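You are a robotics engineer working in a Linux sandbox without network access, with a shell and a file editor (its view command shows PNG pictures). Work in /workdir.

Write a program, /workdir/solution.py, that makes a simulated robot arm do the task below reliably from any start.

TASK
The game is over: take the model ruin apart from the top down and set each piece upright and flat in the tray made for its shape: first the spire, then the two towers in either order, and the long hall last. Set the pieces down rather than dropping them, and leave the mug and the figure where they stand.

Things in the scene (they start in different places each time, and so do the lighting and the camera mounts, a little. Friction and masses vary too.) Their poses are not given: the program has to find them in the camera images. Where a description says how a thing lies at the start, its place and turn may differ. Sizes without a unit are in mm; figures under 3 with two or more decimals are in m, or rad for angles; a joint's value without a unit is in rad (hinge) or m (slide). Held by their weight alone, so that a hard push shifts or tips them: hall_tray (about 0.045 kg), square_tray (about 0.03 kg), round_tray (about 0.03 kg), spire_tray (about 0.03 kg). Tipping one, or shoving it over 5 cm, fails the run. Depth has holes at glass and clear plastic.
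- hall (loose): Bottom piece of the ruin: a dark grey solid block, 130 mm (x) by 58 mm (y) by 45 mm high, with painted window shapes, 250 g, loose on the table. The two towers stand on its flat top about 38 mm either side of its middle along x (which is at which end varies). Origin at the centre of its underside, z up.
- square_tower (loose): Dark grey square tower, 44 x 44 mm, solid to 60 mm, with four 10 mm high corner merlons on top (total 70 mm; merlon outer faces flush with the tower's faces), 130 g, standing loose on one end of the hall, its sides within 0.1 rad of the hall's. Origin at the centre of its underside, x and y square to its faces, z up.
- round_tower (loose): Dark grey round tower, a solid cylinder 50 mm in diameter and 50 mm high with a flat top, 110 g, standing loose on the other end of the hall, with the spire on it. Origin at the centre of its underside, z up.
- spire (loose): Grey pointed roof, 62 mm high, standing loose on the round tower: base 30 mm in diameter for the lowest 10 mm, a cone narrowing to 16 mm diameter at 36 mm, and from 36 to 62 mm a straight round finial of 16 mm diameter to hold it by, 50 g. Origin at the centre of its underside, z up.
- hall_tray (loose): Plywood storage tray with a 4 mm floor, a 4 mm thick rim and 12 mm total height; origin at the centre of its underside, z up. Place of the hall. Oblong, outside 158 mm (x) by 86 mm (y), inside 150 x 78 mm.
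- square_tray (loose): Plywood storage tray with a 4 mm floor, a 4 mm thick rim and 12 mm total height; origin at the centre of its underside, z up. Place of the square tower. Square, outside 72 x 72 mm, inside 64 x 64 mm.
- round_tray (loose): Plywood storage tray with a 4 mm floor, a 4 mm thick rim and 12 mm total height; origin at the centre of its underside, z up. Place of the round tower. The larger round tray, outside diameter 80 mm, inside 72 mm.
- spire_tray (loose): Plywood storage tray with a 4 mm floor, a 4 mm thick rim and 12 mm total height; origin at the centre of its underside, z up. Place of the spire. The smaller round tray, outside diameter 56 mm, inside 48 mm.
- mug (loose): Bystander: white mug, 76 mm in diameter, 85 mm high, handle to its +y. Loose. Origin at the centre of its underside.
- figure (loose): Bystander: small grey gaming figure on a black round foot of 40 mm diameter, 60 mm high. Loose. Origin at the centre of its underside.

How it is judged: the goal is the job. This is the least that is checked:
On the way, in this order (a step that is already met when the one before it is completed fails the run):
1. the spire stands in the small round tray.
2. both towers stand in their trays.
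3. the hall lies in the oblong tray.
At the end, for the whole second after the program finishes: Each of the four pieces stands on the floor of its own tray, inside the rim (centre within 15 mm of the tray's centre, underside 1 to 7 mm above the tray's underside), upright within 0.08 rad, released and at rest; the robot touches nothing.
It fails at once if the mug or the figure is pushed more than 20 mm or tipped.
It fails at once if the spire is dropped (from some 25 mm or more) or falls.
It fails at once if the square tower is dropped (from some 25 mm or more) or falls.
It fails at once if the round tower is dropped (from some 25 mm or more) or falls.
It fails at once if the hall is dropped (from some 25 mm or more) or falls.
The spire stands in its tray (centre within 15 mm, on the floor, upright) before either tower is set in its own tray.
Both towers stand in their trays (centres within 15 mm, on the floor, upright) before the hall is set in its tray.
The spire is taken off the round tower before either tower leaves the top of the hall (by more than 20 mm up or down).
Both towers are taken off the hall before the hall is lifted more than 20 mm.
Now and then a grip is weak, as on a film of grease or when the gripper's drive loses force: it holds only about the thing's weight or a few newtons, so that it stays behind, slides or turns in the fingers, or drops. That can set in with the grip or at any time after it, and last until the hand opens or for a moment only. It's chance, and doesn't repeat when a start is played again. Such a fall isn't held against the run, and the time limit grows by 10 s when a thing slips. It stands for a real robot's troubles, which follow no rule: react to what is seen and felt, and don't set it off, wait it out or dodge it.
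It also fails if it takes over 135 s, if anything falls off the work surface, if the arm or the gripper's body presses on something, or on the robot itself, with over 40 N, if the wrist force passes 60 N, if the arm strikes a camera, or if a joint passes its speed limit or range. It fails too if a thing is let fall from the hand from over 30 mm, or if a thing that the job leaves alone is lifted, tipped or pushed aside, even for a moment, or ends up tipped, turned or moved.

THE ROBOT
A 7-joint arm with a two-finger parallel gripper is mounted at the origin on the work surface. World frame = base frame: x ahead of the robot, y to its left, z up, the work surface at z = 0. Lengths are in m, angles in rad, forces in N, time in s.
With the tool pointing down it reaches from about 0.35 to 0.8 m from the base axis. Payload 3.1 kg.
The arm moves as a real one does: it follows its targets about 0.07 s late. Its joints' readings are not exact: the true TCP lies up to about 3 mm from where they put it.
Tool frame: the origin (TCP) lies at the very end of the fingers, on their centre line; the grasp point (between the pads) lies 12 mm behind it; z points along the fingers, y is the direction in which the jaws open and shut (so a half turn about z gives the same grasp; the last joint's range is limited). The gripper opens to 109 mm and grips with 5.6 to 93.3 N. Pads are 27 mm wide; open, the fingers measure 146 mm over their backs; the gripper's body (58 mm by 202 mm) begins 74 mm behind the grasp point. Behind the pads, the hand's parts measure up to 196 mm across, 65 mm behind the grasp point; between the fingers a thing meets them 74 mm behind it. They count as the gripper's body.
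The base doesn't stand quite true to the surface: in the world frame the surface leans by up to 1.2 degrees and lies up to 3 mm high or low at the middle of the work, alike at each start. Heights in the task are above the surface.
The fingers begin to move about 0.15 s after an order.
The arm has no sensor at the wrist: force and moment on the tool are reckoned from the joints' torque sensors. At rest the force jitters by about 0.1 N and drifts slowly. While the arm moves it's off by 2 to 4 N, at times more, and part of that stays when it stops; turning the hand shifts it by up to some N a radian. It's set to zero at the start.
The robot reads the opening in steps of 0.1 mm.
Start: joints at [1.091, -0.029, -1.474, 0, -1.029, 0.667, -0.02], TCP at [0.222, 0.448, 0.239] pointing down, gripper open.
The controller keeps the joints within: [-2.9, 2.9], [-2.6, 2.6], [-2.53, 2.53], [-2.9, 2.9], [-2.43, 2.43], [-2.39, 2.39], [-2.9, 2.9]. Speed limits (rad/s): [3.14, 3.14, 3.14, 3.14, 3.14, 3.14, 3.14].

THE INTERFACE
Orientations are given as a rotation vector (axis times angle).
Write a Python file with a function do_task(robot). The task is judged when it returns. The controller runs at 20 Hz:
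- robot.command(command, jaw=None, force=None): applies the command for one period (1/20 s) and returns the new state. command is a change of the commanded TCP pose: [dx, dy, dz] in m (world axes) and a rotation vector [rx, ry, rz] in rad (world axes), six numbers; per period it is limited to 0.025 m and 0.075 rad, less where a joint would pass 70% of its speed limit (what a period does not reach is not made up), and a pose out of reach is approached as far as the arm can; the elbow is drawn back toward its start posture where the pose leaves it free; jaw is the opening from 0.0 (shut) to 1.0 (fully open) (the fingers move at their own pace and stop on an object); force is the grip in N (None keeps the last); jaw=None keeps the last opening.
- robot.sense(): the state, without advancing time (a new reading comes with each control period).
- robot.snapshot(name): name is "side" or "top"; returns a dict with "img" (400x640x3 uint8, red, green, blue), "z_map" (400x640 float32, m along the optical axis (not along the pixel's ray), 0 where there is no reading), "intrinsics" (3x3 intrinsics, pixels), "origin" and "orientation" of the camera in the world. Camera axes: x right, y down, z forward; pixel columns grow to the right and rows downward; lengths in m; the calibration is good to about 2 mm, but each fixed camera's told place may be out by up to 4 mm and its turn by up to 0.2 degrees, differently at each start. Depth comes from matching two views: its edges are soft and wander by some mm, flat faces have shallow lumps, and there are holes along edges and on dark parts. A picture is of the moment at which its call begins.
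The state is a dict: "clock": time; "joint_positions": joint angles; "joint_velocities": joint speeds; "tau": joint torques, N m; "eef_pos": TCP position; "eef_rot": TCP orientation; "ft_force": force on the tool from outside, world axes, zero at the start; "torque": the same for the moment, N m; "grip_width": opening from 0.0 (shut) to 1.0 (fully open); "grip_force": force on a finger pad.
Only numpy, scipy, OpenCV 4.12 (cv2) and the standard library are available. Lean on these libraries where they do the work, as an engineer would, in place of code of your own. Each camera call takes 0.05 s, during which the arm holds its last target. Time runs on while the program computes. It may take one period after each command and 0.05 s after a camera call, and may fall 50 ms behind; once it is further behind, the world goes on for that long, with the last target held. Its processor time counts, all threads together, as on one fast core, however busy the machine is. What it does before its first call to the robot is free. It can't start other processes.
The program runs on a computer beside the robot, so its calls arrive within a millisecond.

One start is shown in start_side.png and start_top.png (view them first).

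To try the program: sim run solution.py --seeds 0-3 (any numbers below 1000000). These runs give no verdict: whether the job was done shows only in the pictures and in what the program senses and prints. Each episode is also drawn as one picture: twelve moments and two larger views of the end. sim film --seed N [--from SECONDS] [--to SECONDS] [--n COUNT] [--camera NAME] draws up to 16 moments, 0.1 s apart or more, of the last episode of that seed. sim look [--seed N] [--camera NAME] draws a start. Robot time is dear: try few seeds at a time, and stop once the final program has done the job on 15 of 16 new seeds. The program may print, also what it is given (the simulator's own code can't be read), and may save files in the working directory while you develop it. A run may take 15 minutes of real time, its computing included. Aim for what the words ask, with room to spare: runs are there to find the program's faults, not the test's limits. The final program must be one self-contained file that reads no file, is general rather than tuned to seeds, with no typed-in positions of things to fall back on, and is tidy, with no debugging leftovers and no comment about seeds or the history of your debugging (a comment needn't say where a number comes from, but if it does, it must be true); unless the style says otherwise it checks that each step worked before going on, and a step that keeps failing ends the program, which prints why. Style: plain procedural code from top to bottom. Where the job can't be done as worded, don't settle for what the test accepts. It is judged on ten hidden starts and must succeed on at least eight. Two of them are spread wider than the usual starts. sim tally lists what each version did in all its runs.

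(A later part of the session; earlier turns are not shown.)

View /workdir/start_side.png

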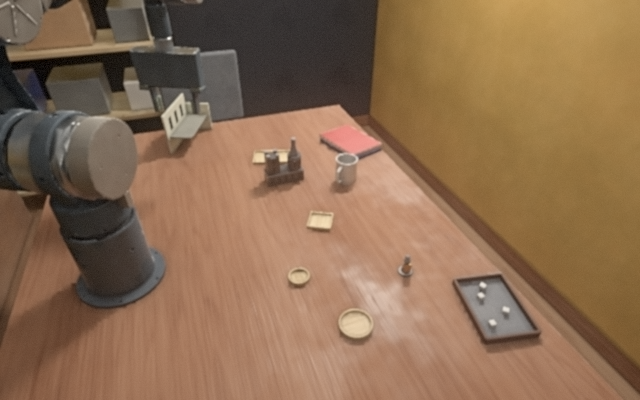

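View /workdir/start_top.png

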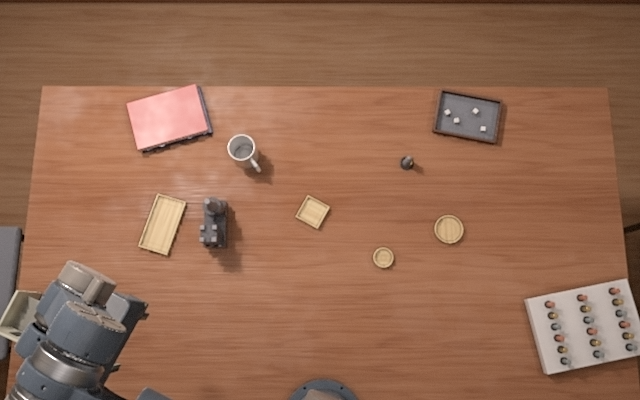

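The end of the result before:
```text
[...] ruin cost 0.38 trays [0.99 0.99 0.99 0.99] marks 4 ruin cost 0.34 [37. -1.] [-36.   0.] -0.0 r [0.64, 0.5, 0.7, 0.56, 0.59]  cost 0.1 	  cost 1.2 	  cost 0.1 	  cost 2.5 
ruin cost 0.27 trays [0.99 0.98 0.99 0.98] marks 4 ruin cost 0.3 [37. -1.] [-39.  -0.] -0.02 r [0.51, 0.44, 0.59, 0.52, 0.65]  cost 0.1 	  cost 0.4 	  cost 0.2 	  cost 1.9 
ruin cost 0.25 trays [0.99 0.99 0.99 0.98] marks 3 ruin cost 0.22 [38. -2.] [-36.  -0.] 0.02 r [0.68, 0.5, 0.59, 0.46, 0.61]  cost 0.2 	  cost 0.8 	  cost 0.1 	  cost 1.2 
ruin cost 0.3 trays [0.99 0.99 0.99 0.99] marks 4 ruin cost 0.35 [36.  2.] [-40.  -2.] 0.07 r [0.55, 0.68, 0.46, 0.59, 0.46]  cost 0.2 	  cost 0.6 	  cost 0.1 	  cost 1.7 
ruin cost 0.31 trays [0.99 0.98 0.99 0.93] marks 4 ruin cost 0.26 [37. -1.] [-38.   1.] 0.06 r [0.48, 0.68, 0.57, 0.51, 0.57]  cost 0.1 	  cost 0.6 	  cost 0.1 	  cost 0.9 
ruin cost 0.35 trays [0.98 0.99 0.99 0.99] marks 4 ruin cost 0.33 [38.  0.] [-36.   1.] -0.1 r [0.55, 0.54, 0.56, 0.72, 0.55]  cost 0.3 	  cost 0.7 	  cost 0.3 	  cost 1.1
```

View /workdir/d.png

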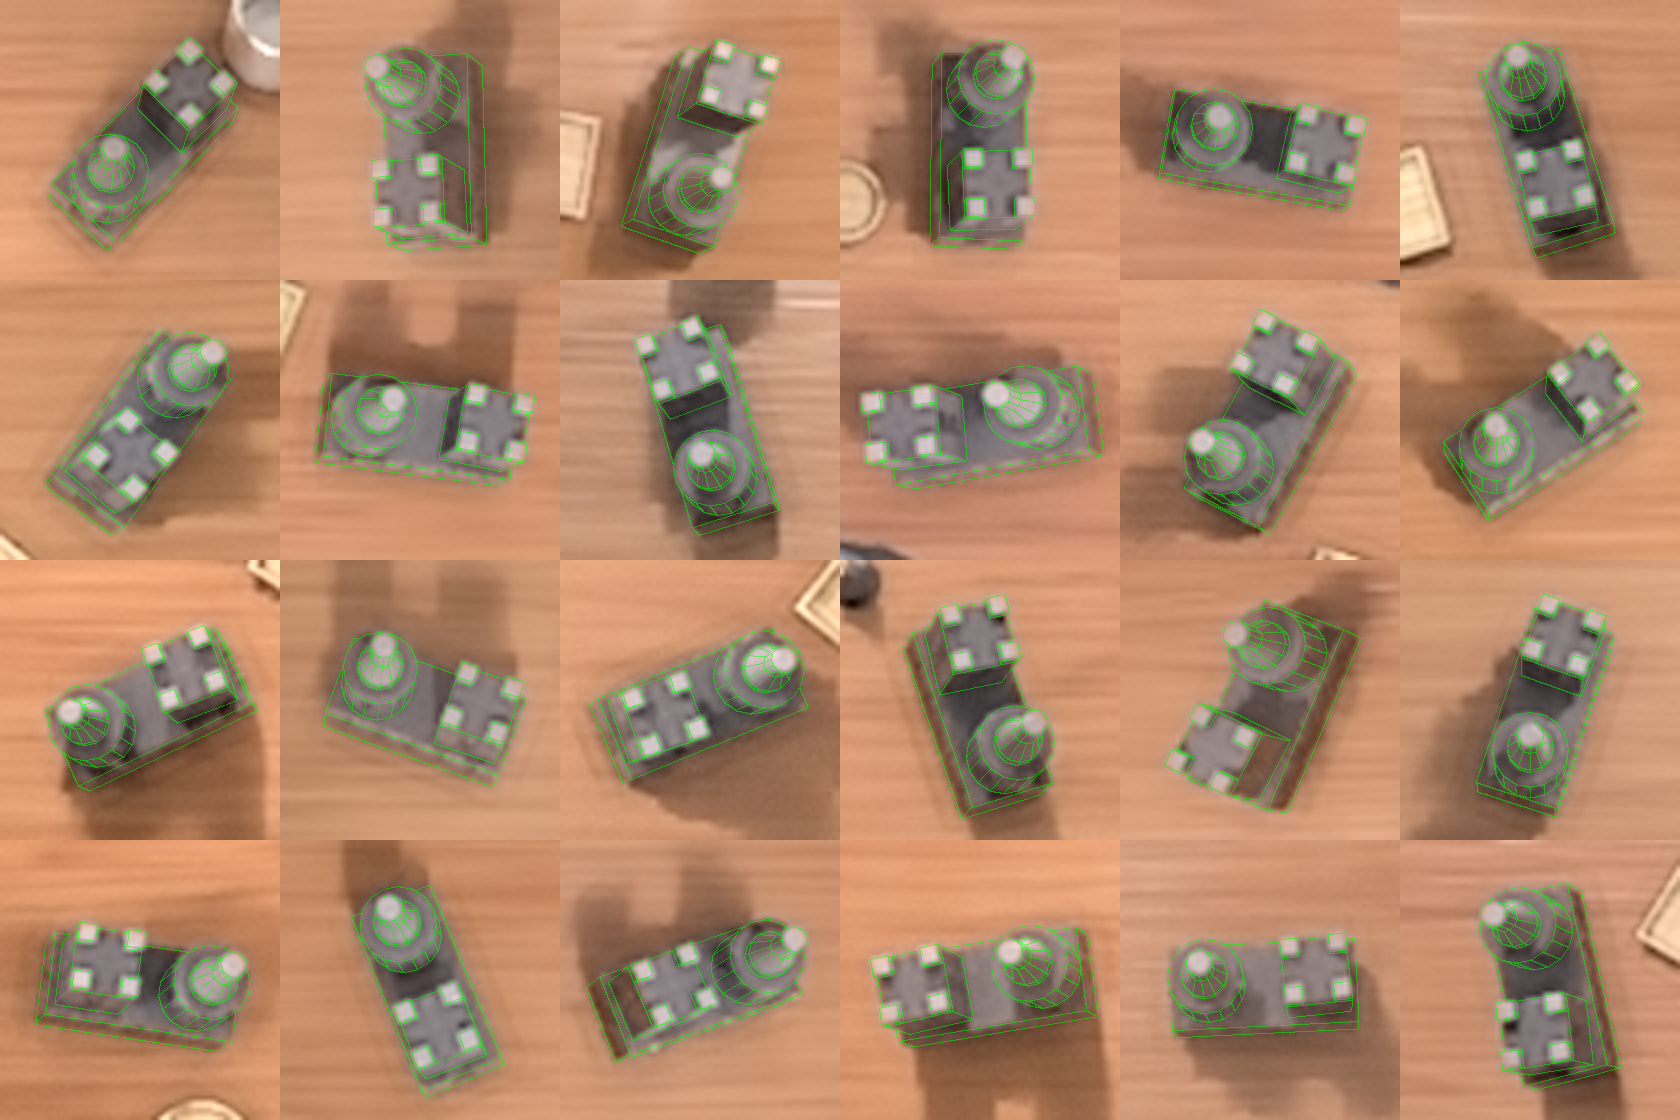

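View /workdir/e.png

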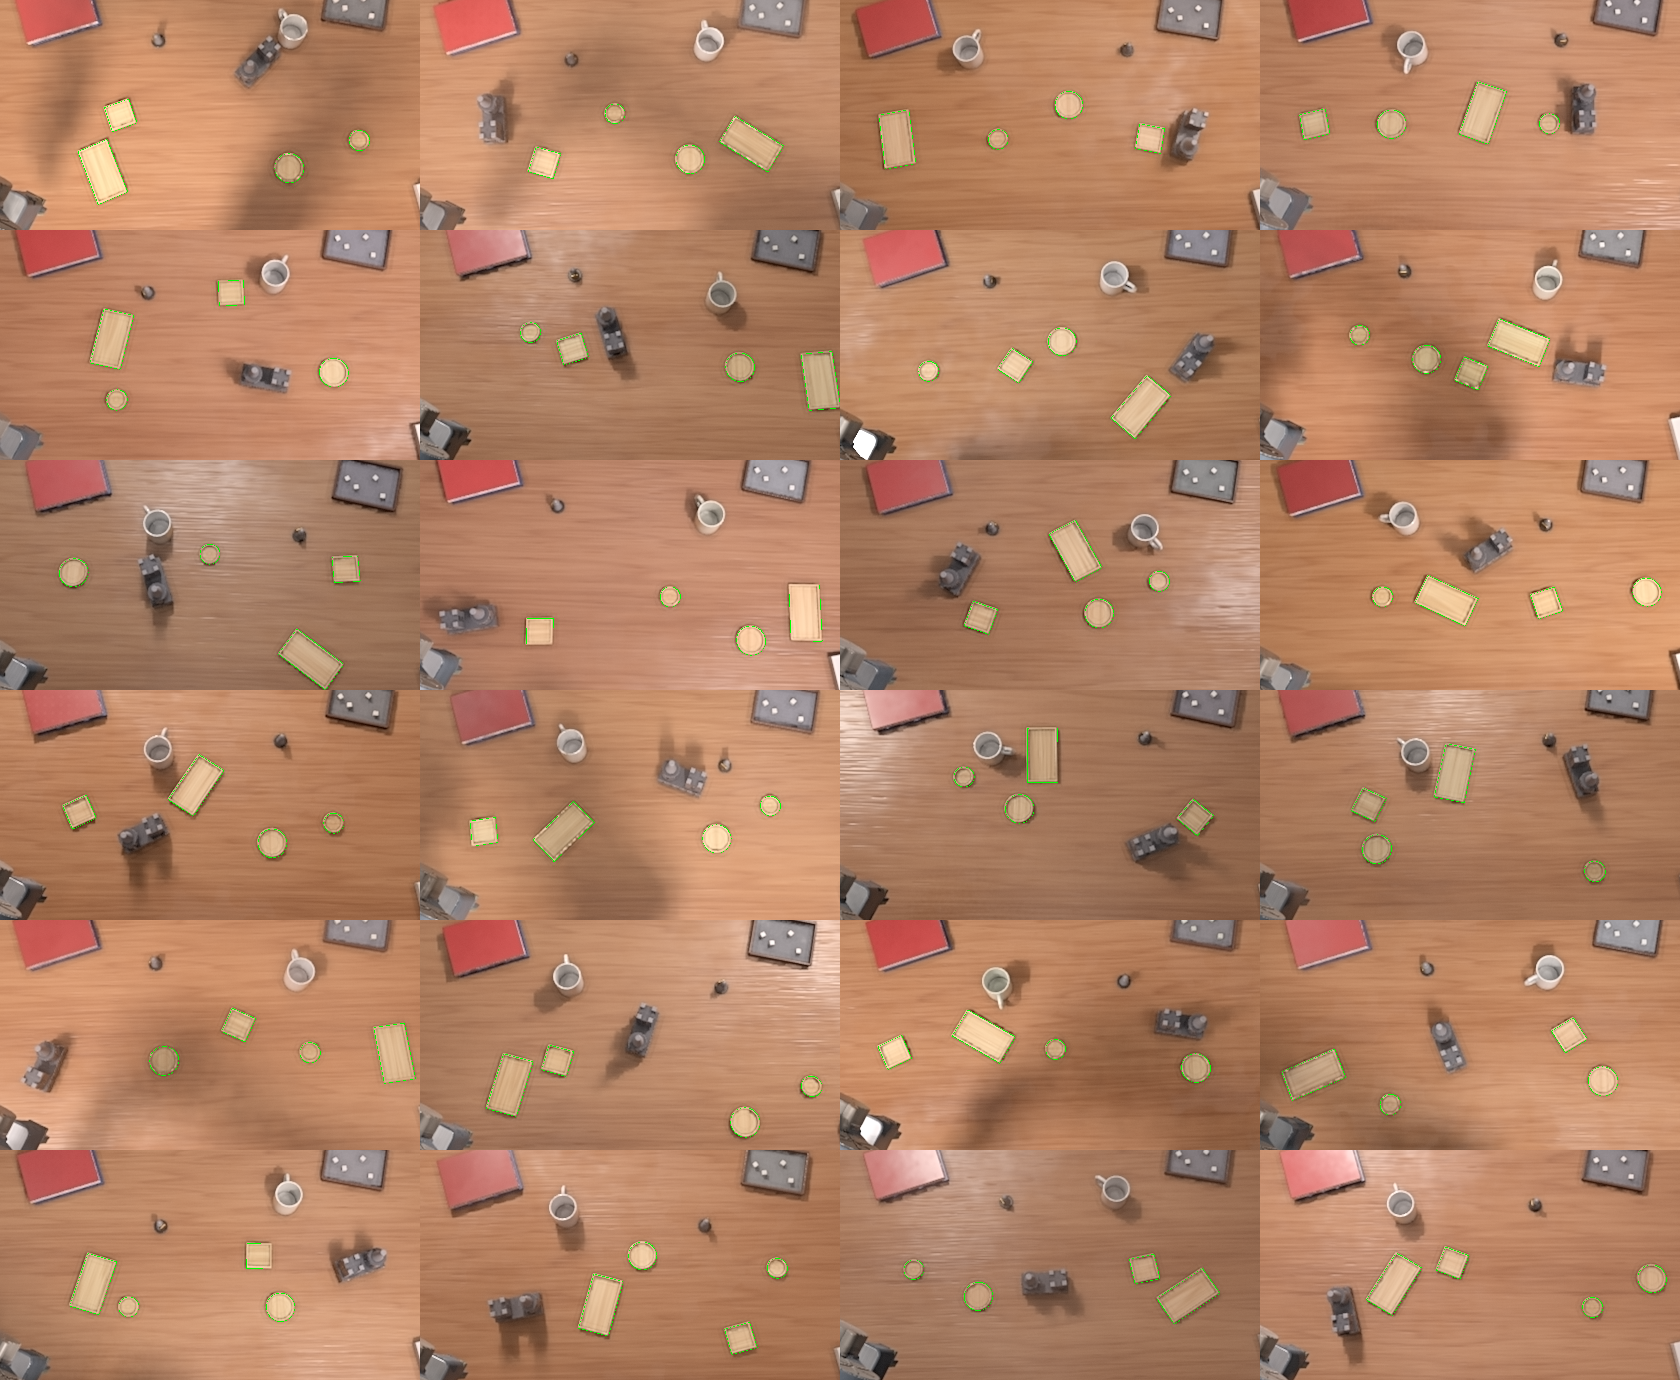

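```bash
cd /workdir; cat > t12.py <<'E'
import pickle,glob,numpy as np,cv2,dev as S,t1,io,contextlib
for f in sorted(glob.glob('data/[gh]*')):
    with contextlib.redirect_stdout(io.StringIO()): sc=S.survey(t1.Rb(pickle.load(open(f,'rb'))))
    c=sc['clutter']*(np.linalg.norm(S.GRID_XY,axis=2)<.85)*(abs(S.GRID_XY[...,1])<.55)*(S.GRID_XY[...,0]>.25);n,L=cv2.connectedComponents(np.uint8(c>0))
    print([(int((L==k).sum()),int(c[L==k].max()*1000),S.GRID_XY[L==k].mean(0).round(2).tolist()) for k in range(1,n) if (L==k).sum()<200 and S.GRID_XY[L==k].mean(0)[0]<.79])
E
OMP_NUM_THREADS=1 python3 t12.py; grep -v '#DBG' dev.py > solution.py; sed -n '400,$p' solution.py
```

```text
[(36, 38, [0.75, 0.24])]
[(5, 24, [0.3, -0.55]), (61, 41, [0.7, -0.16])]
[(53, 41, [0.73, -0.16])]
[(44, 41, [0.69, -0.19])]
[(62, 41, [0.74, -0.19])]
[(56, 39, [0.74, -0.22])]
[(51, 42, [0.72, 0.2])]
[(63, 44, [0.69, -0.18])]
[(3, 24, [0.31, -0.55]), (37, 41, [0.7, -0.19])]
[(66, 45, [0.74, -0.17])]
[(2, 23, [0.31, -0.55]), (70, 41, [0.71, -0.16])]
[(58, 43, [0.68, -0.17])]
[(14, 34, [0.3, -0.55]), (51, 42, [0.75, 0.17])]
[(57, 41, [0.72, 0.17])]
[(67, 43, [0.75, -0.22])]
[(48, 37, [0.75, -0.22])]
[(55, 39, [0.69, 0.2])]
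[(79, 45, [0.75, 0.2])]
[(3, 34, [0.27, 0.45]), (41, 37, [0.74, 0.2])]
[(48, 39, [0.75, 0.2])]
[(66, 49, [0.69, -0.22])]
[(55, 40, [0.74, 0.23])]
[(32, 40, [0.69, 0.21])]
[(53, 40, [0.71, -0.21])]
[(13, 29, [0.72, 0.21]), (55, 41, [0.73, -0.18]), (4, 20, [0.73, 0.2])]
[(67, 44, [0.67, -0.24])]
[(74, 45, [0.73, -0.25])]
[(32, 37, [0.71, -0.21])]
[(51, 39, [0.75, 0.17])]
[(53, 44, [0.71, -0.24])]
[(64, 46, [0.69, -0.18])]
[(60, 46, [0.74, 0.17])]
[(61, 40, [0.66, 0.16])]
[(39, 39, [0.68, -0.21])]
[(59, 41, [0.73, 0.15])]
[(38, 36, [0.73, -0.18])]
        fine = np.zeros((2 * half[::-1] + 1) * OVERSAMPLE, np.float32)
        cv2.fillConvexPoly(fine, cv2.convexHull(np.int32((outline + half + 0.5) * OVERSAMPLE)), 1)
        template = cv2.resize(fine, 2 * half + 1, interpolation=cv2.INTER_AREA)
        padded = np.pad(plan, [(half[1],) * 2, (half[0],) * 2])
        scores.append(cv2.matchTemplate(padded, cv2.GaussianBlur(template, (0, 0), 1.2), cv2.TM_CCOEFF_NORMED))
    return np.max(scores, axis=0), yaws[np.argmax(scores, axis=0)]


def spot_trays(view, yellow):
    """Rough tray poses: the flat yellow areas on the table, shared out by their outlines."""
    pixels = project(view, np.dstack([GRID_XY, np.full(GRID_SHAPE, TRAY_HEIGHT / 2)])).astype(np.float32)
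    plan = np.clip(cv2.remap(yellow, pixels, None, cv2.INTER_LINEAR), -0.01, 0.25)
    tall = np.uint8(cv2.remap(cloud(view)[..., 2].astype(np.float32), pixels, None, cv2.INTER_NEAREST) > 0.04)
    cores = cv2.erode(np.uint8(plan > 0.045), np.ones((7, 7))) * IN_REACH
    count, blobs = cv2.connectedComponents(cores)
    areas = [blobs == blob for blob in range(1, count)]
    areas = [area for area in areas if tall[grow(np.uint8(area), 0.012) > 0].mean() < 0.25]
    names = list(TRAY_OF.values())
    matches = [tray_match(plan, name) for name in names]
    table = np.array([[score[area].max() for area in areas] + [0.0] * len(names) for score, _ in matches])
    trays = {}
    for row, column in zip(*linear_sum_assignment(table, maximize=True)):
        if table[row, column] < 0.7:
            raise RuntimeError(f"the {names[row]} is not to be seen")
        score, yaws = matches[row]
        cell = np.unravel_index(np.argmax(score * areas[column]), GRID_SHAPE)
        trays[names[row]] = upright(*GRID_XY[cell], 0, yaws[cell])
    return trays


def footprint(name, pose, margin=0.0):
    """Mask of the grid cells under a thing."""
    mask = np.zeros(GRID_SHAPE, np.uint8)
    outline = np.int32((points_of(name, pose)[:, :2] - GRID_LOW)[:, ::-1] / CELL * 16)
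    cv2.fillConvexPoly(mask, cv2.convexHull(outline), 1, cv2.LINE_8, 4)
    return grow(mask, margin) > 0


def grow(grid, margin):
    size = 2 * round(margin / CELL) + 1
    return cv2.dilate(grid, cv2.getStructuringElement(cv2.MORPH_ELLIPSE, (size, size)))


# ---------------------------------------------------------------- finding the ruin

def spot_ruin(heights):
    """Rough poses of the stacked pieces, from the tall blob that has the hall's size."""
    count, blobs = cv2.connectedComponents(np.uint8(heights > 0.03))
    best = (np.inf, None)
    for blob in range(1, count):
        xy, z = GRID_XY[blobs == blob], heights[blobs == blob]
        if not 0.115 < z.max() < 0.18 or len(z) < 200:
            continue
        spire = xy[z > z.max() - 0.012].mean(0)
        for yaw in np.arange(0, 2 * np.pi, 0.05):
            local = Rotation.from_euler("z", -yaw).apply(np.c_[xy - spire, z])
            on_hall = (abs(local[:, 0] - TOWER_OFFSET) < 0.065) & (abs(local[:, 1]) < 0.029)
            on_square = (abs(local[:, 0] - 2 * TOWER_OFFSET) < 0.022) & (abs(local[:, 1]) < 0.022)
            found = on_hall.sum() / (0.130 * 0.058) + (abs(z[on_square] - 0.105) < 0.02).sum() / 0.044 ** 2
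            cost = 2 - found * CELL ** 2 + 0.5 * (1 - on_hall.mean())
            if cost < best[0]:
                best = cost, (spire, yaw)
    if best[0] > 1.1:
        raise RuntimeError("the ruin is not to be seen")
    spire, yaw = best[1]
    along = TOWER_OFFSET * np.array([np.cos(yaw), np.sin(yaw)])
    return {"hall": upright(*spire + along, 0, yaw),
            "square_tower": upright(*spire + 2 * along, HEIGHT["hall"], yaw),
            "round_tower": upright(*spire, HEIGHT["hall"]),
            "spire": upright(*spire, HEIGHT["hall"] + HEIGHT["round_tower"])}


def survey(robot):
    """First look: level the cameras to the table and find the pieces, the trays and the rest."""
    told = take_pictures(robot)
    surfaces = {camera: surface_points(view) for camera, view in told.items()}
    yellow = {camera: yellowness(view) for camera, view in told.items()}
    views = remount(told, adjust_mounts(told, surfaces, [])[1])
    pieces = spot_ruin(height_map(views["top"]))
    trays = spot_trays(views["top"], yellow["top"])

    marks = []
    for name in trays:
        fits = {camera: fit_tray(views[camera], yellow[camera], name, trays[name], pieces, least_seen=0.65)
                for camera in CAMERAS}
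        if min(match for _, match in fits.values()) > 0.9:
            marks.append({camera: project(views[camera], centre_of(name, fits[camera][0])) for camera in CAMERAS})
    table, mounts = adjust_mounts(told, surfaces, marks)
    views = remount(told, mounts)

    pieces = spot_ruin(height_map(views["top"]))
    patches = piece_patches(views, np.vstack([points_of(*item) for item in pieces.items()]))
    for _ in range(2):
        pieces = fit_pieces(patches, pieces, ("spire", "square_tower", "hall"))[0]
        # Little of the round tower shows while the spire is on it.
        pieces["round_tower"] = upright(*pieces["spire"][0][:2], HEIGHT["hall"])
    for name in trays:
        trays[name], match = fit_tray(views["top"], yellow["top"], name, trays[name], pieces)
        if match < 0.7:
            raise RuntimeError(f"the {name} is not seen clearly")

    # Heights of everything but the ruin: by pixel of the top camera, and on the grid.
    ruin = cv2.dilate(sum(outline_mask(views["top"], *item) for item in pieces.items()), np.ones((13, 13))) > 0
    rest = {**views["top"], "depth": np.where(ruin, 0, views["top"]["depth"])}
    backdrop = cv2.medianBlur(np.nan_to_num(cloud(rest)[..., 2]).astype(np.float32), 3)
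    clutter = height_map(rest)
    return {"table": table, "mounts": mounts, "pieces": pieces, "trays": trays, "slant": {},
            "backdrop": backdrop, "clutter": np.where(clutter > 0.02, clutter, 0)}


# ---------------------------------------------------------------- keeping track of the pieces

LYING = 0.7
# A fallen spire rests on the edges of its base and of its tip.
LYING_LEAN = {"spire": np.pi / 2 + np.arctan(7 / 52), "square_tower": np.pi / 2, "round_tower": np.pi / 2}
# How far depth may read below a standing piece's top; it rounds off the spire's thin tip.
TOP_READS_LOW = {"spire": 0.034, "square_tower": 0.020, "round_tower": 0.015, "hall": 0.015}
TRAY_INSIDE = {"spire": (0.048,), "round_tower": (0.072,), "square_tower": (0.064, 0.064), "hall": (0.150, 0.078)}


def others_than(name, poses):
    return {other: pose for other, pose in poses.items() if other != name}


def tops_map(poses, margin):
    """Grid of the things' highest points, each spread over its footprint."""
    tops = np.zeros(GRID_SHAPE, np.float32)
    for name, pose in poses.items():
        tops = np.maximum(tops, footprint(name, pose, margin) * np.float32(points_of(name, pose)[:, 2].max()))
    return tops


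def refit(views, pieces, name, free_lean=False):
    """The pose of one piece, fitted anew from where it is thought to be."""
    for _ in range(2):
        patches = piece_patches(views, points_of(name, pieces[name]))
        near = {other: pose for other, pose in pieces.items() if np.linalg.norm(pose[0] - pieces[name][0]) < 0.25}
        pieces = fit_pieces(patches, near, [name], free_lean, rounds=5)[0]
    return pieces[name]


def stands_at(views, name, pose):
    """Whether depth shows the top of a standing piece where the pose puts it."""
    top = pose[0] + pose[1].apply([0, 0, HEIGHT[name]])
    seen = np.percentile(height_map(views["top"])[np.linalg.norm(GRID_XY - top[:2], axis=2) < 0.012], 80)
    return -TOP_READS_LOW[name] < seen - top[2] < 0.015


def resting_poses(name, xy, floor):
    """The ways a piece can stand or lie on a floor with its centre above xy."""
    turns = [(yaw, 0.0) for yaw in np.arange(0, SYMMETRY.get(name, 0.1), np.pi / 8)]
    if name in LYING_LEAN:
        turns += [(yaw, LYING_LEAN[name]) for yaw in np.arange(0, 2 * np.pi, np.pi / 6)]
    poses = []
    for turn in turns:
        pose = np.zeros(3), Rotation.from_euler("ZY", turn)
        poses.append((np.r_[xy - centre_of(name, pose)[:2], floor - points_of(name, pose)[:, 2].min()], pose[1]))
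    return poses


def spot_stray(view, others, scene):
    """Where the top camera sees something grey and raised that nothing else explains, or None."""
    known = np.maximum(scene["backdrop"], 0)
    for name, pose in others.items():
        known = np.maximum(known, outline_mask(view, name, pose) * points_of(name, pose)[:, 2].max())
    points = cloud(view)
    usable = np.isfinite(points[..., 2]) & ~robot_mask(points)
    points = np.nan_to_num(points)
    raised = np.clip(points[..., 2] - cv2.dilate(known, np.ones((5, 5))), 0, 0.05)
    usable &= IN_REACH[cell_of(points[..., :2])]
    evidence = cv2.GaussianBlur(raised * greyness(view["image"]) * usable, (0, 0), 2.0)
    if evidence.max() < 0.005:
        return None
    blobs = cv2.connectedComponents(np.uint8(evidence > 0.45 * evidence.max()))[1]
    return points[(blobs == blobs.flat[evidence.argmax()]) & usable][:, :2].mean(0)


def band_end_up(view, pose):
    """The pose of the lying round tower, turned if need be so that its pale band is at the top end."""
    flipped = nudge("round_tower", pose, [0, 0, 0, 0, 0, np.pi])

    def band(trial):
        ridge = trial[1].apply([(-0.024, y, z) for z in np.arange(0.038, 0.0501, 0.002) for y in (-0.007, 0, 0.007)])
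        pixels = project(view, ridge + trial[0]).astype(np.float32).reshape(-1, 3, 2)
        profile = cv2.remap(view["image"][..., 2], pixels, None, cv2.INTER_LINEAR).mean(1)
        return profile.max()

    return max((pose, flipped), key=band)


def search_piece(views, scene, name):
    """Find a piece that got away, and the way it has come to rest."""
    others = others_than(name, scene["pieces"])
    xy = spot_stray(views["top"], others, scene)
    if xy is None:
        raise RuntimeError(f"the {name} is not to be seen")
    floor = tops_map(others, 0)[cell_of(xy)]
    if tops_map(scene["trays"], 0)[cell_of(xy)] > 0:
        floor = max(floor, TRAY_FLOOR)
    others = {other: pose for other, pose in others.items() if np.linalg.norm(pose[0][:2] - xy) < 0.2}

    guesses = resting_poses(name, xy, floor)
    patches = piece_patches(views, np.vstack([points_of(name, pose) for pose in guesses]))
    for patch in patches:
        covered = sum(coverage(patch, {**others, name: pose}) for pose in guesses) > 0.05
        patch.setdefault("background", fill_background(patch, covered))
    fits = [fit_pieces(patches, {**others, name: pose}, [name], rounds=5) for pose in guesses]
    pieces = min(fits, key=lambda fit: fit[1])[0]
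    pose = refit(views, pieces, name)
    if lean_of(pose) < LYING:
        # It may be propped on a rim. The fitted lean is rough, so it only guides the jaws' direction.
        leaning = refit(views, {**others, name: pose}, name, free_lean=True)
        scene["slant"][name] = leaning[1].apply([0, 0, 1])[:2]
    elif name == "round_tower":
        return band_end_up(views["top"], pose)
    return pose


def update_piece(views, scene, name):
    """Measure a piece's pose again, and search for it if it is no longer where it was."""
    scene["pieces"][name] = refit(views, scene["pieces"], name)
    if not stands_at(views, name, scene["pieces"][name]):
        scene["pieces"][name] = search_piece(views, scene, name)


def update_tray(views, scene, name):
    """Measure a tray's pose again, if enough of it can be seen."""
    yellow = yellowness(views["top"])
    for _ in range(2):
        pose, match = fit_tray(views["top"], yellow, name, scene["trays"][name], scene["pieces"])
        if match > 0.85:
            scene["trays"][name] = pose


def seated(scene, name):
    """Whether a piece is seen standing inside its tray's rim, allowing for the error of the fit."""
    pose, tray, model = scene["pieces"][name], scene["trays"][TRAY_OF[name]], MODEL[name]["points"]
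    outline = tray[1].inv().apply(points_of(name, pose)[model[:, 2] == 0] - tray[0])[:, :2]
    reach = abs(outline).max(0) if name in SYMMETRY else np.linalg.norm(outline, axis=1).max()
    return lean_of(pose) < LYING and np.all(reach - 0.003 < np.array(TRAY_INSIDE[name]) / 2)


# ---------------------------------------------------------------- moving the arm
#
# A hand pose is six numbers: the TCP's position, then yaw, pitch and roll from pointing down.
# The jaws shut along the hand's y. Yaw is not wrapped: the last joint is near its middle when
# yaw equals the hand's bearing from the base.

PERIOD = 0.05
POINT_DOWN = Rotation.from_euler("y", np.pi)
FULL_OPENING = 0.109
TRAVEL_HEIGHT = 0.21
MIN_RADIUS = 0.40
LOOKOUT = np.array([0.48 * np.cos(1.4), 0.48 * np.sin(1.4), 0.25, 1.4, 0, 0])
CONTACT_FORCE = 4.0


def hand_rotation(hand):
    return Rotation.from_euler("ZYX", hand[..., 3:])


def bearing(hand):
    return np.arctan2(hand[..., 1], hand[..., 0])


def read_hand(arm):
    """The hand pose that the joints report, as the cameras would place it."""
    state, (origin, tilt) = arm["robot"].sense(), arm["table"]
    position = tilt.inv().apply(state["eef_pos"] - origin) + np.r_[arm["bias"], 0]
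    angles = (tilt.inv() * Rotation.from_rotvec(state["eef_rot"]) * POINT_DOWN.inv()).as_euler("ZYX")
    rough_yaw = state["joint_positions"][0] - state["joint_positions"][6]
    return np.r_[position, rough_yaw + wrap(angles[0] - rough_yaw), angles[1:]]


def opening(arm):
    return arm["robot"].sense()["grip_width"] * FULL_OPENING


def step(arm, hand=None, gap=None, force=None):
    """One control period toward a nearby hand pose (default: stay), with the jaws set to gap."""
    hand = arm["hand"] if hand is None else hand
    tilt = arm["table"][1]
    turn = hand_rotation(hand) * hand_rotation(arm["hand"]).inv()
    command = np.r_[tilt.apply(hand[:3] - arm["hand"][:3]), tilt.apply(turn.as_rotvec())]
    arm["hand"] = np.array(hand)
< truncated 67 characters >, 0, 1))
    return arm["robot"].command(command, jaw=jaw, force=force)


def wait(arm, seconds):
    for _ in range(round(seconds / PERIOD)):
        step(arm)


def follow(arm, path, speed, gap=None, stop=None):
    """Run smoothly through hand poses at up to speed. Returns False if stop() cut the run short."""
    path = np.vstack([arm["hand"], path])
    change = np.diff(path, axis=0)
    times = np.max([np.linalg.norm(change[:, :3], axis=1) / speed,
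                    np.linalg.norm(change[:, 3:], axis=1) / 1.3,
                    abs(change[:, 3] - np.diff(bearing(path))) / 1.8,
                    np.linalg.norm(change[:, 4:], axis=1) / 0.5], axis=0)
    knots = np.r_[0, np.cumsum(times + 1e-9)] / PERIOD
    ramp = np.hanning(13) / np.hanning(13).sum()
    count = int(np.ceil(knots[-1]))
    for progress in np.cumsum(np.convolve(np.full(count, knots[-1] / count), ramp[1:-1])):
        step(arm, np.array([np.interp(progress, knots, column) for column in path.T]), gap)
        if stop is not None and stop():
            return False
    return True


def at_height(hand, z):
    return np.r_[hand[:2], z, hand[3:]]


def route(start, goal):
    """Closely spaced hand poses from start to goal, bent outward where they come near the base."""
    path = np.linspace(start, goal, 60)
    radius = np.linalg.norm(path[:, :2], axis=1)
    least = np.linspace(min(radius[0], MIN_RADIUS), min(radius[-1], MIN_RADIUS), len(path))
    path[:, :2] *= np.maximum(least / radius, 1)[:, None]
    return path


def settle(arm):
    """Let the arm come to rest and make up what it is short of its target."""
    goal = arm["hand"].copy()
    for _ in range(4):
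        wait(arm, 0.25)
        arm["hand"] = read_hand(arm)
        error = abs(goal - arm["hand"])
        if error[:3].max() < 0.0008 and error[3:].max() < 0.006:
            arm["hand"] = goal
            return
        follow(arm, [goal], 0.1)
    if error[:3].max() > 0.004 or error[3:].max() > 0.04:
        raise RuntimeError("the arm does not reach its target")


def travel(arm, goal, gap=None):
    """Take the empty hand up, then over everything to above goal."""
    follow(arm, [at_height(arm["hand"], max(arm["hand"][2], TRAVEL_HEIGHT))], 0.25)
    follow(arm, route(arm["hand"], at_height(goal, max(goal[2], TRAVEL_HEIGHT))), 0.45, gap)


def feel_down(arm, lowest):
    """Lower the hand slowly to a height, or until it meets something. Returns whether it did."""
    forces = [step(arm)["ft_force"][2] for _ in range(4)]
    while arm["hand"][2] > lowest:
        forces.append(step(arm, at_height(arm["hand"], arm["hand"][2] - 0.0008))["ft_force"][2])
        if forces[-1] - np.median(forces[-20:]) > CONTACT_FORCE:
            step(arm, at_height(arm["hand"], read_hand(arm)[2]))
            return True
    return False


def look(arm, scene):
    """Move the arm out of the cameras' way and take pictures."""
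    travel(arm, LOOKOUT)
    return remount(take_pictures(arm["robot"]), scene["mounts"])


# ---------------------------------------------------------------- planning a grip and a carry

GRIP_WIDTH = {"spire": 0.016, "square_tower": 0.044, "round_tower": 0.050, "hall": 0.058}
# Height of the fingertips above the piece's underside.
GRIP_HEIGHT = {"spire": 0.041, "square_tower": 0.042, "round_tower": 0.024, "hall": 0.020}
GRIP_FORCE = {"spire": 25.0, "square_tower": 35.0, "round_tower": 35.0, "hall": 45.0}
# Room between each open pad and the piece: as a rule, and in a tight spot.
JAW_ROOM = (0.016, 0.007)
FINGER_THICKNESS = 0.0185
HALF_PAD = 0.0135
CARRY_HEIGHT = 0.043
CARRY_CLEARANCE = 0.025
HAND_CLEARANCE = 0.015


def obstacle_map(scene, name):
    """Heights to stay above while handling a piece. Depth reads thin things low, so they are raised."""
    clutter = grow(scene["clutter"], 0.021)
    clutter = np.where(clutter > 0, np.maximum(clutter, np.minimum(clutter + 0.03, 0.09)), 0)
    return np.maximum(clutter, tops_map(others_than(name, scene["pieces"]), 0.006))


def hand_points(gap):
    """Points on the leading faces of the fingers, the gripper's body and the wrist, relative to the TCP."""
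    fingers = [(x, side * y, z) for x in (-HALF_PAD, 0, HALF_PAD) for side in (-1, 1)
               for y in (gap / 2, gap / 2 + FINGER_THICKNESS) for z in (0, 0.025, 0.05)]
    body = [(x, y, z) for x in (-0.029, 0, 0.029) for y in np.linspace(-0.101, 0.101, 15) for z in (0.077, 0.12)]
    wrist = [(radius * np.cos(angle), radius * np.sin(angle), z) for radius, z in ((0.05, 0.19), (0.11, 0.28))
             for angle in np.arange(0, 2 * np.pi, np.pi / 8)]
    return np.array(fingers + body + wrist)


def room_under(hands, points, obstacles):
    """For each hand pose, the least height of the carried points above the obstacles."""
    hands = np.atleast_2d(hands)
    world = hands[:, None, :3] + points @ hand_rotation(hands).as_matrix().transpose(0, 2, 1)
    return (world[..., 2] - obstacles[cell_of(world[..., :2])]).min(1)


def hand_on(pose, grip):
    """The hand pose that holds a piece at pose by grip (the hand's pose in the piece's frame)."""
    hand = np.r_[pose[0] + pose[1].apply(grip[0]), (pose[1] * grip[1]).as_euler("ZYX")]
    hand[3] = bearing(hand) + wrap(hand[3] - bearing(hand))
    return hand


def strain(hand, points, obstacles, solid):
    """Cost of a hand pose: little room, the last joint near its end, the wrist far out, in or aside.

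    It is infinite if the hand would be inside something solid.
    """
    if room_under(hand, points, solid)[0] < -0.003:
        return np.inf
    twist = abs(hand[3] - bearing(hand))
    wrist = hand[:3] + hand_rotation(hand).apply([0, 0, 0.25])
    return (400 * max(HAND_CLEARANCE - room_under(hand, points, obstacles)[0], 0)
            + 0.2 * twist + 50 * max(twist - 2.1, 0)
            + 30 * max(abs(np.hypot(*wrist[:2]) - 0.57) - 0.15, 0)
            + 2 * abs(np.sin(hand[4]) * np.sin(twist)) + 2 * abs(hand[4]))


def grips_on(name, pose, yaws):
    """The hand's possible poses in a piece's frame."""
    if lean_of(pose) < LYING:
        turns = [(0.0, yaw) for yaw in yaws]
    else:
        # Tilt the hand toward the piece's top, so that it still points downward once the piece is upright.
        turns = [(tilt - lean_of(pose), yaw) for tilt in (0.45, 0.6, 0.75) for yaw in (0, np.pi)]
    shifts = (0, -0.03, 0.03) if name == "hall" else (0,)
    return [(np.array([shift, 0, GRIP_HEIGHT[name]]), Rotation.from_euler("YZ", turn))
            for turn in turns for shift in shifts]


def plan_transfer(scene, name, obstacles):
    """The best hand poses to pick a piece and to stand it in its tray, the grip, and the jaws' gap."""
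    pose, tray = scene["pieces"][name], scene["trays"][TRAY_OF[name]]
    slant = scene["slant"].pop(name, np.zeros(2))
    solid = np.maximum(scene["clutter"], tops_map(others_than(name, scene["pieces"]), 0))
    maps = [np.where(heights > 0, heights, -1) for heights in (obstacles, solid)]
    yaws = np.arange(0, 2 * np.pi - 0.01, SYMMETRY.get(name, np.pi / 8))
    options = []
    for room in JAW_ROOM:
        gap = GRIP_WIDTH[name] + 2 * room
        points = hand_points(gap)
        for grip in grips_on(name, pose, yaws):
            pick = hand_on(pose, grip)
            # Closing jaws straighten a slant along their own direction, but not one along the pads.
            pick_cost = (strain(pick, points, *maps) + 500 * (JAW_ROOM[0] - room) + 150 * abs(grip[0][0])
                         + 20 * abs(slant @ [np.cos(pick[3]), np.sin(pick[3])]))
            for yaw in yaws:
                place = hand_on(upright(*tray[0][:2], TRAY_FLOOR, yaw_of(tray) + yaw), grip)
                # The less the hand turns, the more of the cameras' error cancels between pick and place.
                cost = pick_cost + strain(place, points, *maps) + abs(place[3] - pick[3])
                options.append((cost, pick, place, grip, gap))
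    best = min(options, key=lambda option: option[0])
    if np.isinf(best[0]):
        raise RuntimeError(f"there is no room for the hand to move the {name}")
    return best[1:]


def carry_path(name, grip, start, goal, obstacles):
    """Hand poses from above start to above goal that keep the piece low but clear of everything."""
    piece = MODEL[name]["points"]
    piece = np.unique(np.vstack([piece * [share, share, 1] for share in (0, 0.35, 0.7, 1.0, 1.25)]), axis=0)
    points = np.vstack([grip[1].inv().apply(piece - grip[0]), hand_points(GRIP_WIDTH[name])])
    path = route(start, goal)
    floor = np.maximum(grow(obstacles, 0.012) + CARRY_CLEARANCE, CARRY_HEIGHT)
    needed = path[:, 2] - room_under(path, points, floor)
    # Rise until a piece that stays behind is out of the fingers, so that it is not dragged along.
    needed[0] = max(needed[0], start[2] + HEIGHT[name] - GRIP_HEIGHT[name] + 0.006)
    along = np.r_[0, np.cumsum(np.linalg.norm(np.diff(path[:, :2], axis=0), axis=1))]
    apart = np.maximum(abs(along[:, None] - along) - along[-1] / 20, 0)
    path[:, 2] = uniform_filter1d((needed - 1.0 * apart).max(1), 7, mode="nearest")
    return path


# ---------------------------------------------------------------- handling one piece

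ATTEMPTS = 5


def holding(arm, name):
    return abs(opening(arm) - GRIP_WIDTH[name]) < 0.006


def open_jaws(arm, gap):
    step(arm, gap=gap)
    wait(arm, 0.45)


def firm(arm, name):
    return holding(arm, name) and arm["robot"].sense()["grip_force"] > 0.5 * GRIP_FORCE[name]


def close_jaws(arm, name):
    for gap in np.arange(opening(arm), GRIP_WIDTH[name] - 0.004, -0.003):
        step(arm, gap=gap, force=GRIP_FORCE[name])
    step(arm, gap=0.0, force=GRIP_FORCE[name])
    wait(arm, 0.4)


def reach_for(arm, name, pick, gap):
    """Bring the open fingers down around the piece. Returns False if something is in their way."""
    travel(arm, pick, gap)
    follow(arm, [at_height(pick, pick[2] + 0.055)], 0.2)
    settle(arm)
    rest = arm["robot"].sense()["ft_force"][2]

    def blocked():
        return arm["robot"].sense()["ft_force"][2] - rest > 2.5 * CONTACT_FORCE

    near_table = pick[2] < 0.018
    if not follow(arm, [at_height(pick, 0.025) if near_table else pick], 0.05, stop=blocked):
        print(f"the fingers met something on their way to the {name}")
        return False
    if near_table and feel_down(arm, -0.003):
        # The pad's lower corner is on the table: rise by the height planned for that corner.
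        rise = max(pick[2] - HALF_PAD * abs(np.sin(pick[4])), 0.0015)
        follow(arm, [at_height(pick, arm["hand"][2] + rise)], 0.05)
    settle(arm)
    return True


def grip_and_lift(arm, name, lifted, gap):
    """Grip the piece and lift it. A grip that turns weak is set back and taken anew."""
    low = arm["hand"].copy()
    for _ in range(3):
        close_jaws(arm, name)
        if firm(arm, name) and follow(arm, [lifted], 0.10, stop=lambda: not firm(arm, name)):
            return True
        print(f"the grip on the {name} is not firm")
        still_there = holding(arm, name)
        if still_there and arm["hand"][2] > low[2]:
            feel_down(arm, low[2])
        open_jaws(arm, gap)
        if not still_there:
            break
        follow(arm, [low], 0.05)
    return False


def transfer(arm, scene, name):
    """Carry a piece to its tray and set it down.

    Returns None if it did not get there in the fingers. Otherwise returns the hand's pick and
    place poses and whether the piece was felt to land at the height of the tray's floor.
    """
    obstacles = obstacle_map(scene, name)
    pick, place, grip, gap = plan_transfer(scene, name, obstacles)
    path = carry_path(name, grip, pick, place, obstacles)
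    if not (reach_for(arm, name, pick, gap) and grip_and_lift(arm, name, path[0], gap)):
        return None

    def lost():
        return not holding(arm, name)

    if follow(arm, path, 0.22, stop=lost):
        follow(arm, [at_height(place, place[2] + CARRY_HEIGHT - TRAY_FLOOR)], 0.10)
        settle(arm)
    if lost():
        print(f"the {name} slipped out of the fingers")
        open_jaws(arm, gap)
        return None
    touched = feel_down(arm, place[2] - 0.012)
    on_floor = touched and abs(arm["hand"][2] - place[2]) < 0.005
    wait(arm, 0.15)
    open_jaws(arm, gap)
    return pick, place, on_floor


def learn_bias(arm, pick, place, miss):
    """Update the offset between cameras and arm from where a piece landed (a Kalman step).

    The jaws centre the piece along their own direction; along the pads, the offset at the
    pick cancels that at the place.
    """
    pads = [np.array([np.cos(hand[3]), np.sin(hand[3])]) for hand in (pick, place)]
    effect = np.eye(2) - np.outer(pads[1], pads[0])
    spread = arm["bias_spread"]
    gain = spread @ effect.T @ np.linalg.inv(effect @ spread @ effect.T + 0.0015 ** 2 * np.eye(2))
    arm["bias"] = arm["bias"] + gain @ miss
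    arm["hand"][:2] += gain @ miss
    arm["bias_spread"] = spread - gain @ effect @ spread


def put_away(arm, scene, name):
    """Set one piece in its tray, and try again until the floor was felt and the cameras agree.

    Returns the last pictures.
    """
    pieces, trays, tray_name = scene["pieces"], scene["trays"], TRAY_OF[name]
    for _ in range(ATTEMPTS):
        delivery = transfer(arm, scene, name)
        views = look(arm, scene)
        if delivery is not None:
            pick, place, on_floor = delivery
            pieces[name] = upright(*trays[tray_name][0][:2], TRAY_FLOOR, yaw_of(trays[tray_name]))
            pieces[name] = refit(views, pieces, name)
            miss = (pieces[name][0] - trays[tray_name][0])[:2]
            if on_floor and stands_at(views, name, pieces[name]) and seated(scene, name):
                if abs(place[4]) < 0.01:
                    learn_bias(arm, pick, place, miss)
                return views
        pieces[name] = search_piece(views, scene, name)
        update_tray(views, scene, tray_name)
        print(f"the {name} is not surely on the floor of its tray")
    raise RuntimeError(f"the {name} is not in its tray after {ATTEMPTS} attempts")


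def do_task(robot):
    arm = {"robot": robot, "table": (np.zeros(3), Rotation.identity()),
           "bias": np.zeros(2), "bias_spread": 0.003 ** 2 * np.eye(2)}
    arm["hand"] = read_hand(arm)
    try:
        travel(arm, LOOKOUT)
        scene = survey(robot)
        arm["table"] = scene["table"]
        arm["hand"] = read_hand(arm)
        views = None
        for name in ORDER:
            if views is not None:
                update_piece(views, scene, name)
                update_tray(views, scene, TRAY_OF[name])
            views = put_away(arm, scene, name)
            print(f"the {name} stands in its tray")
        for name in ORDER:
            update_piece(views, scene, name)
            if not seated(scene, name):
                print(f"the {name} has been disturbed")
                views = put_away(arm, scene, name)
    except RuntimeError as reason:
        print(f"stopped: {reason}")
```

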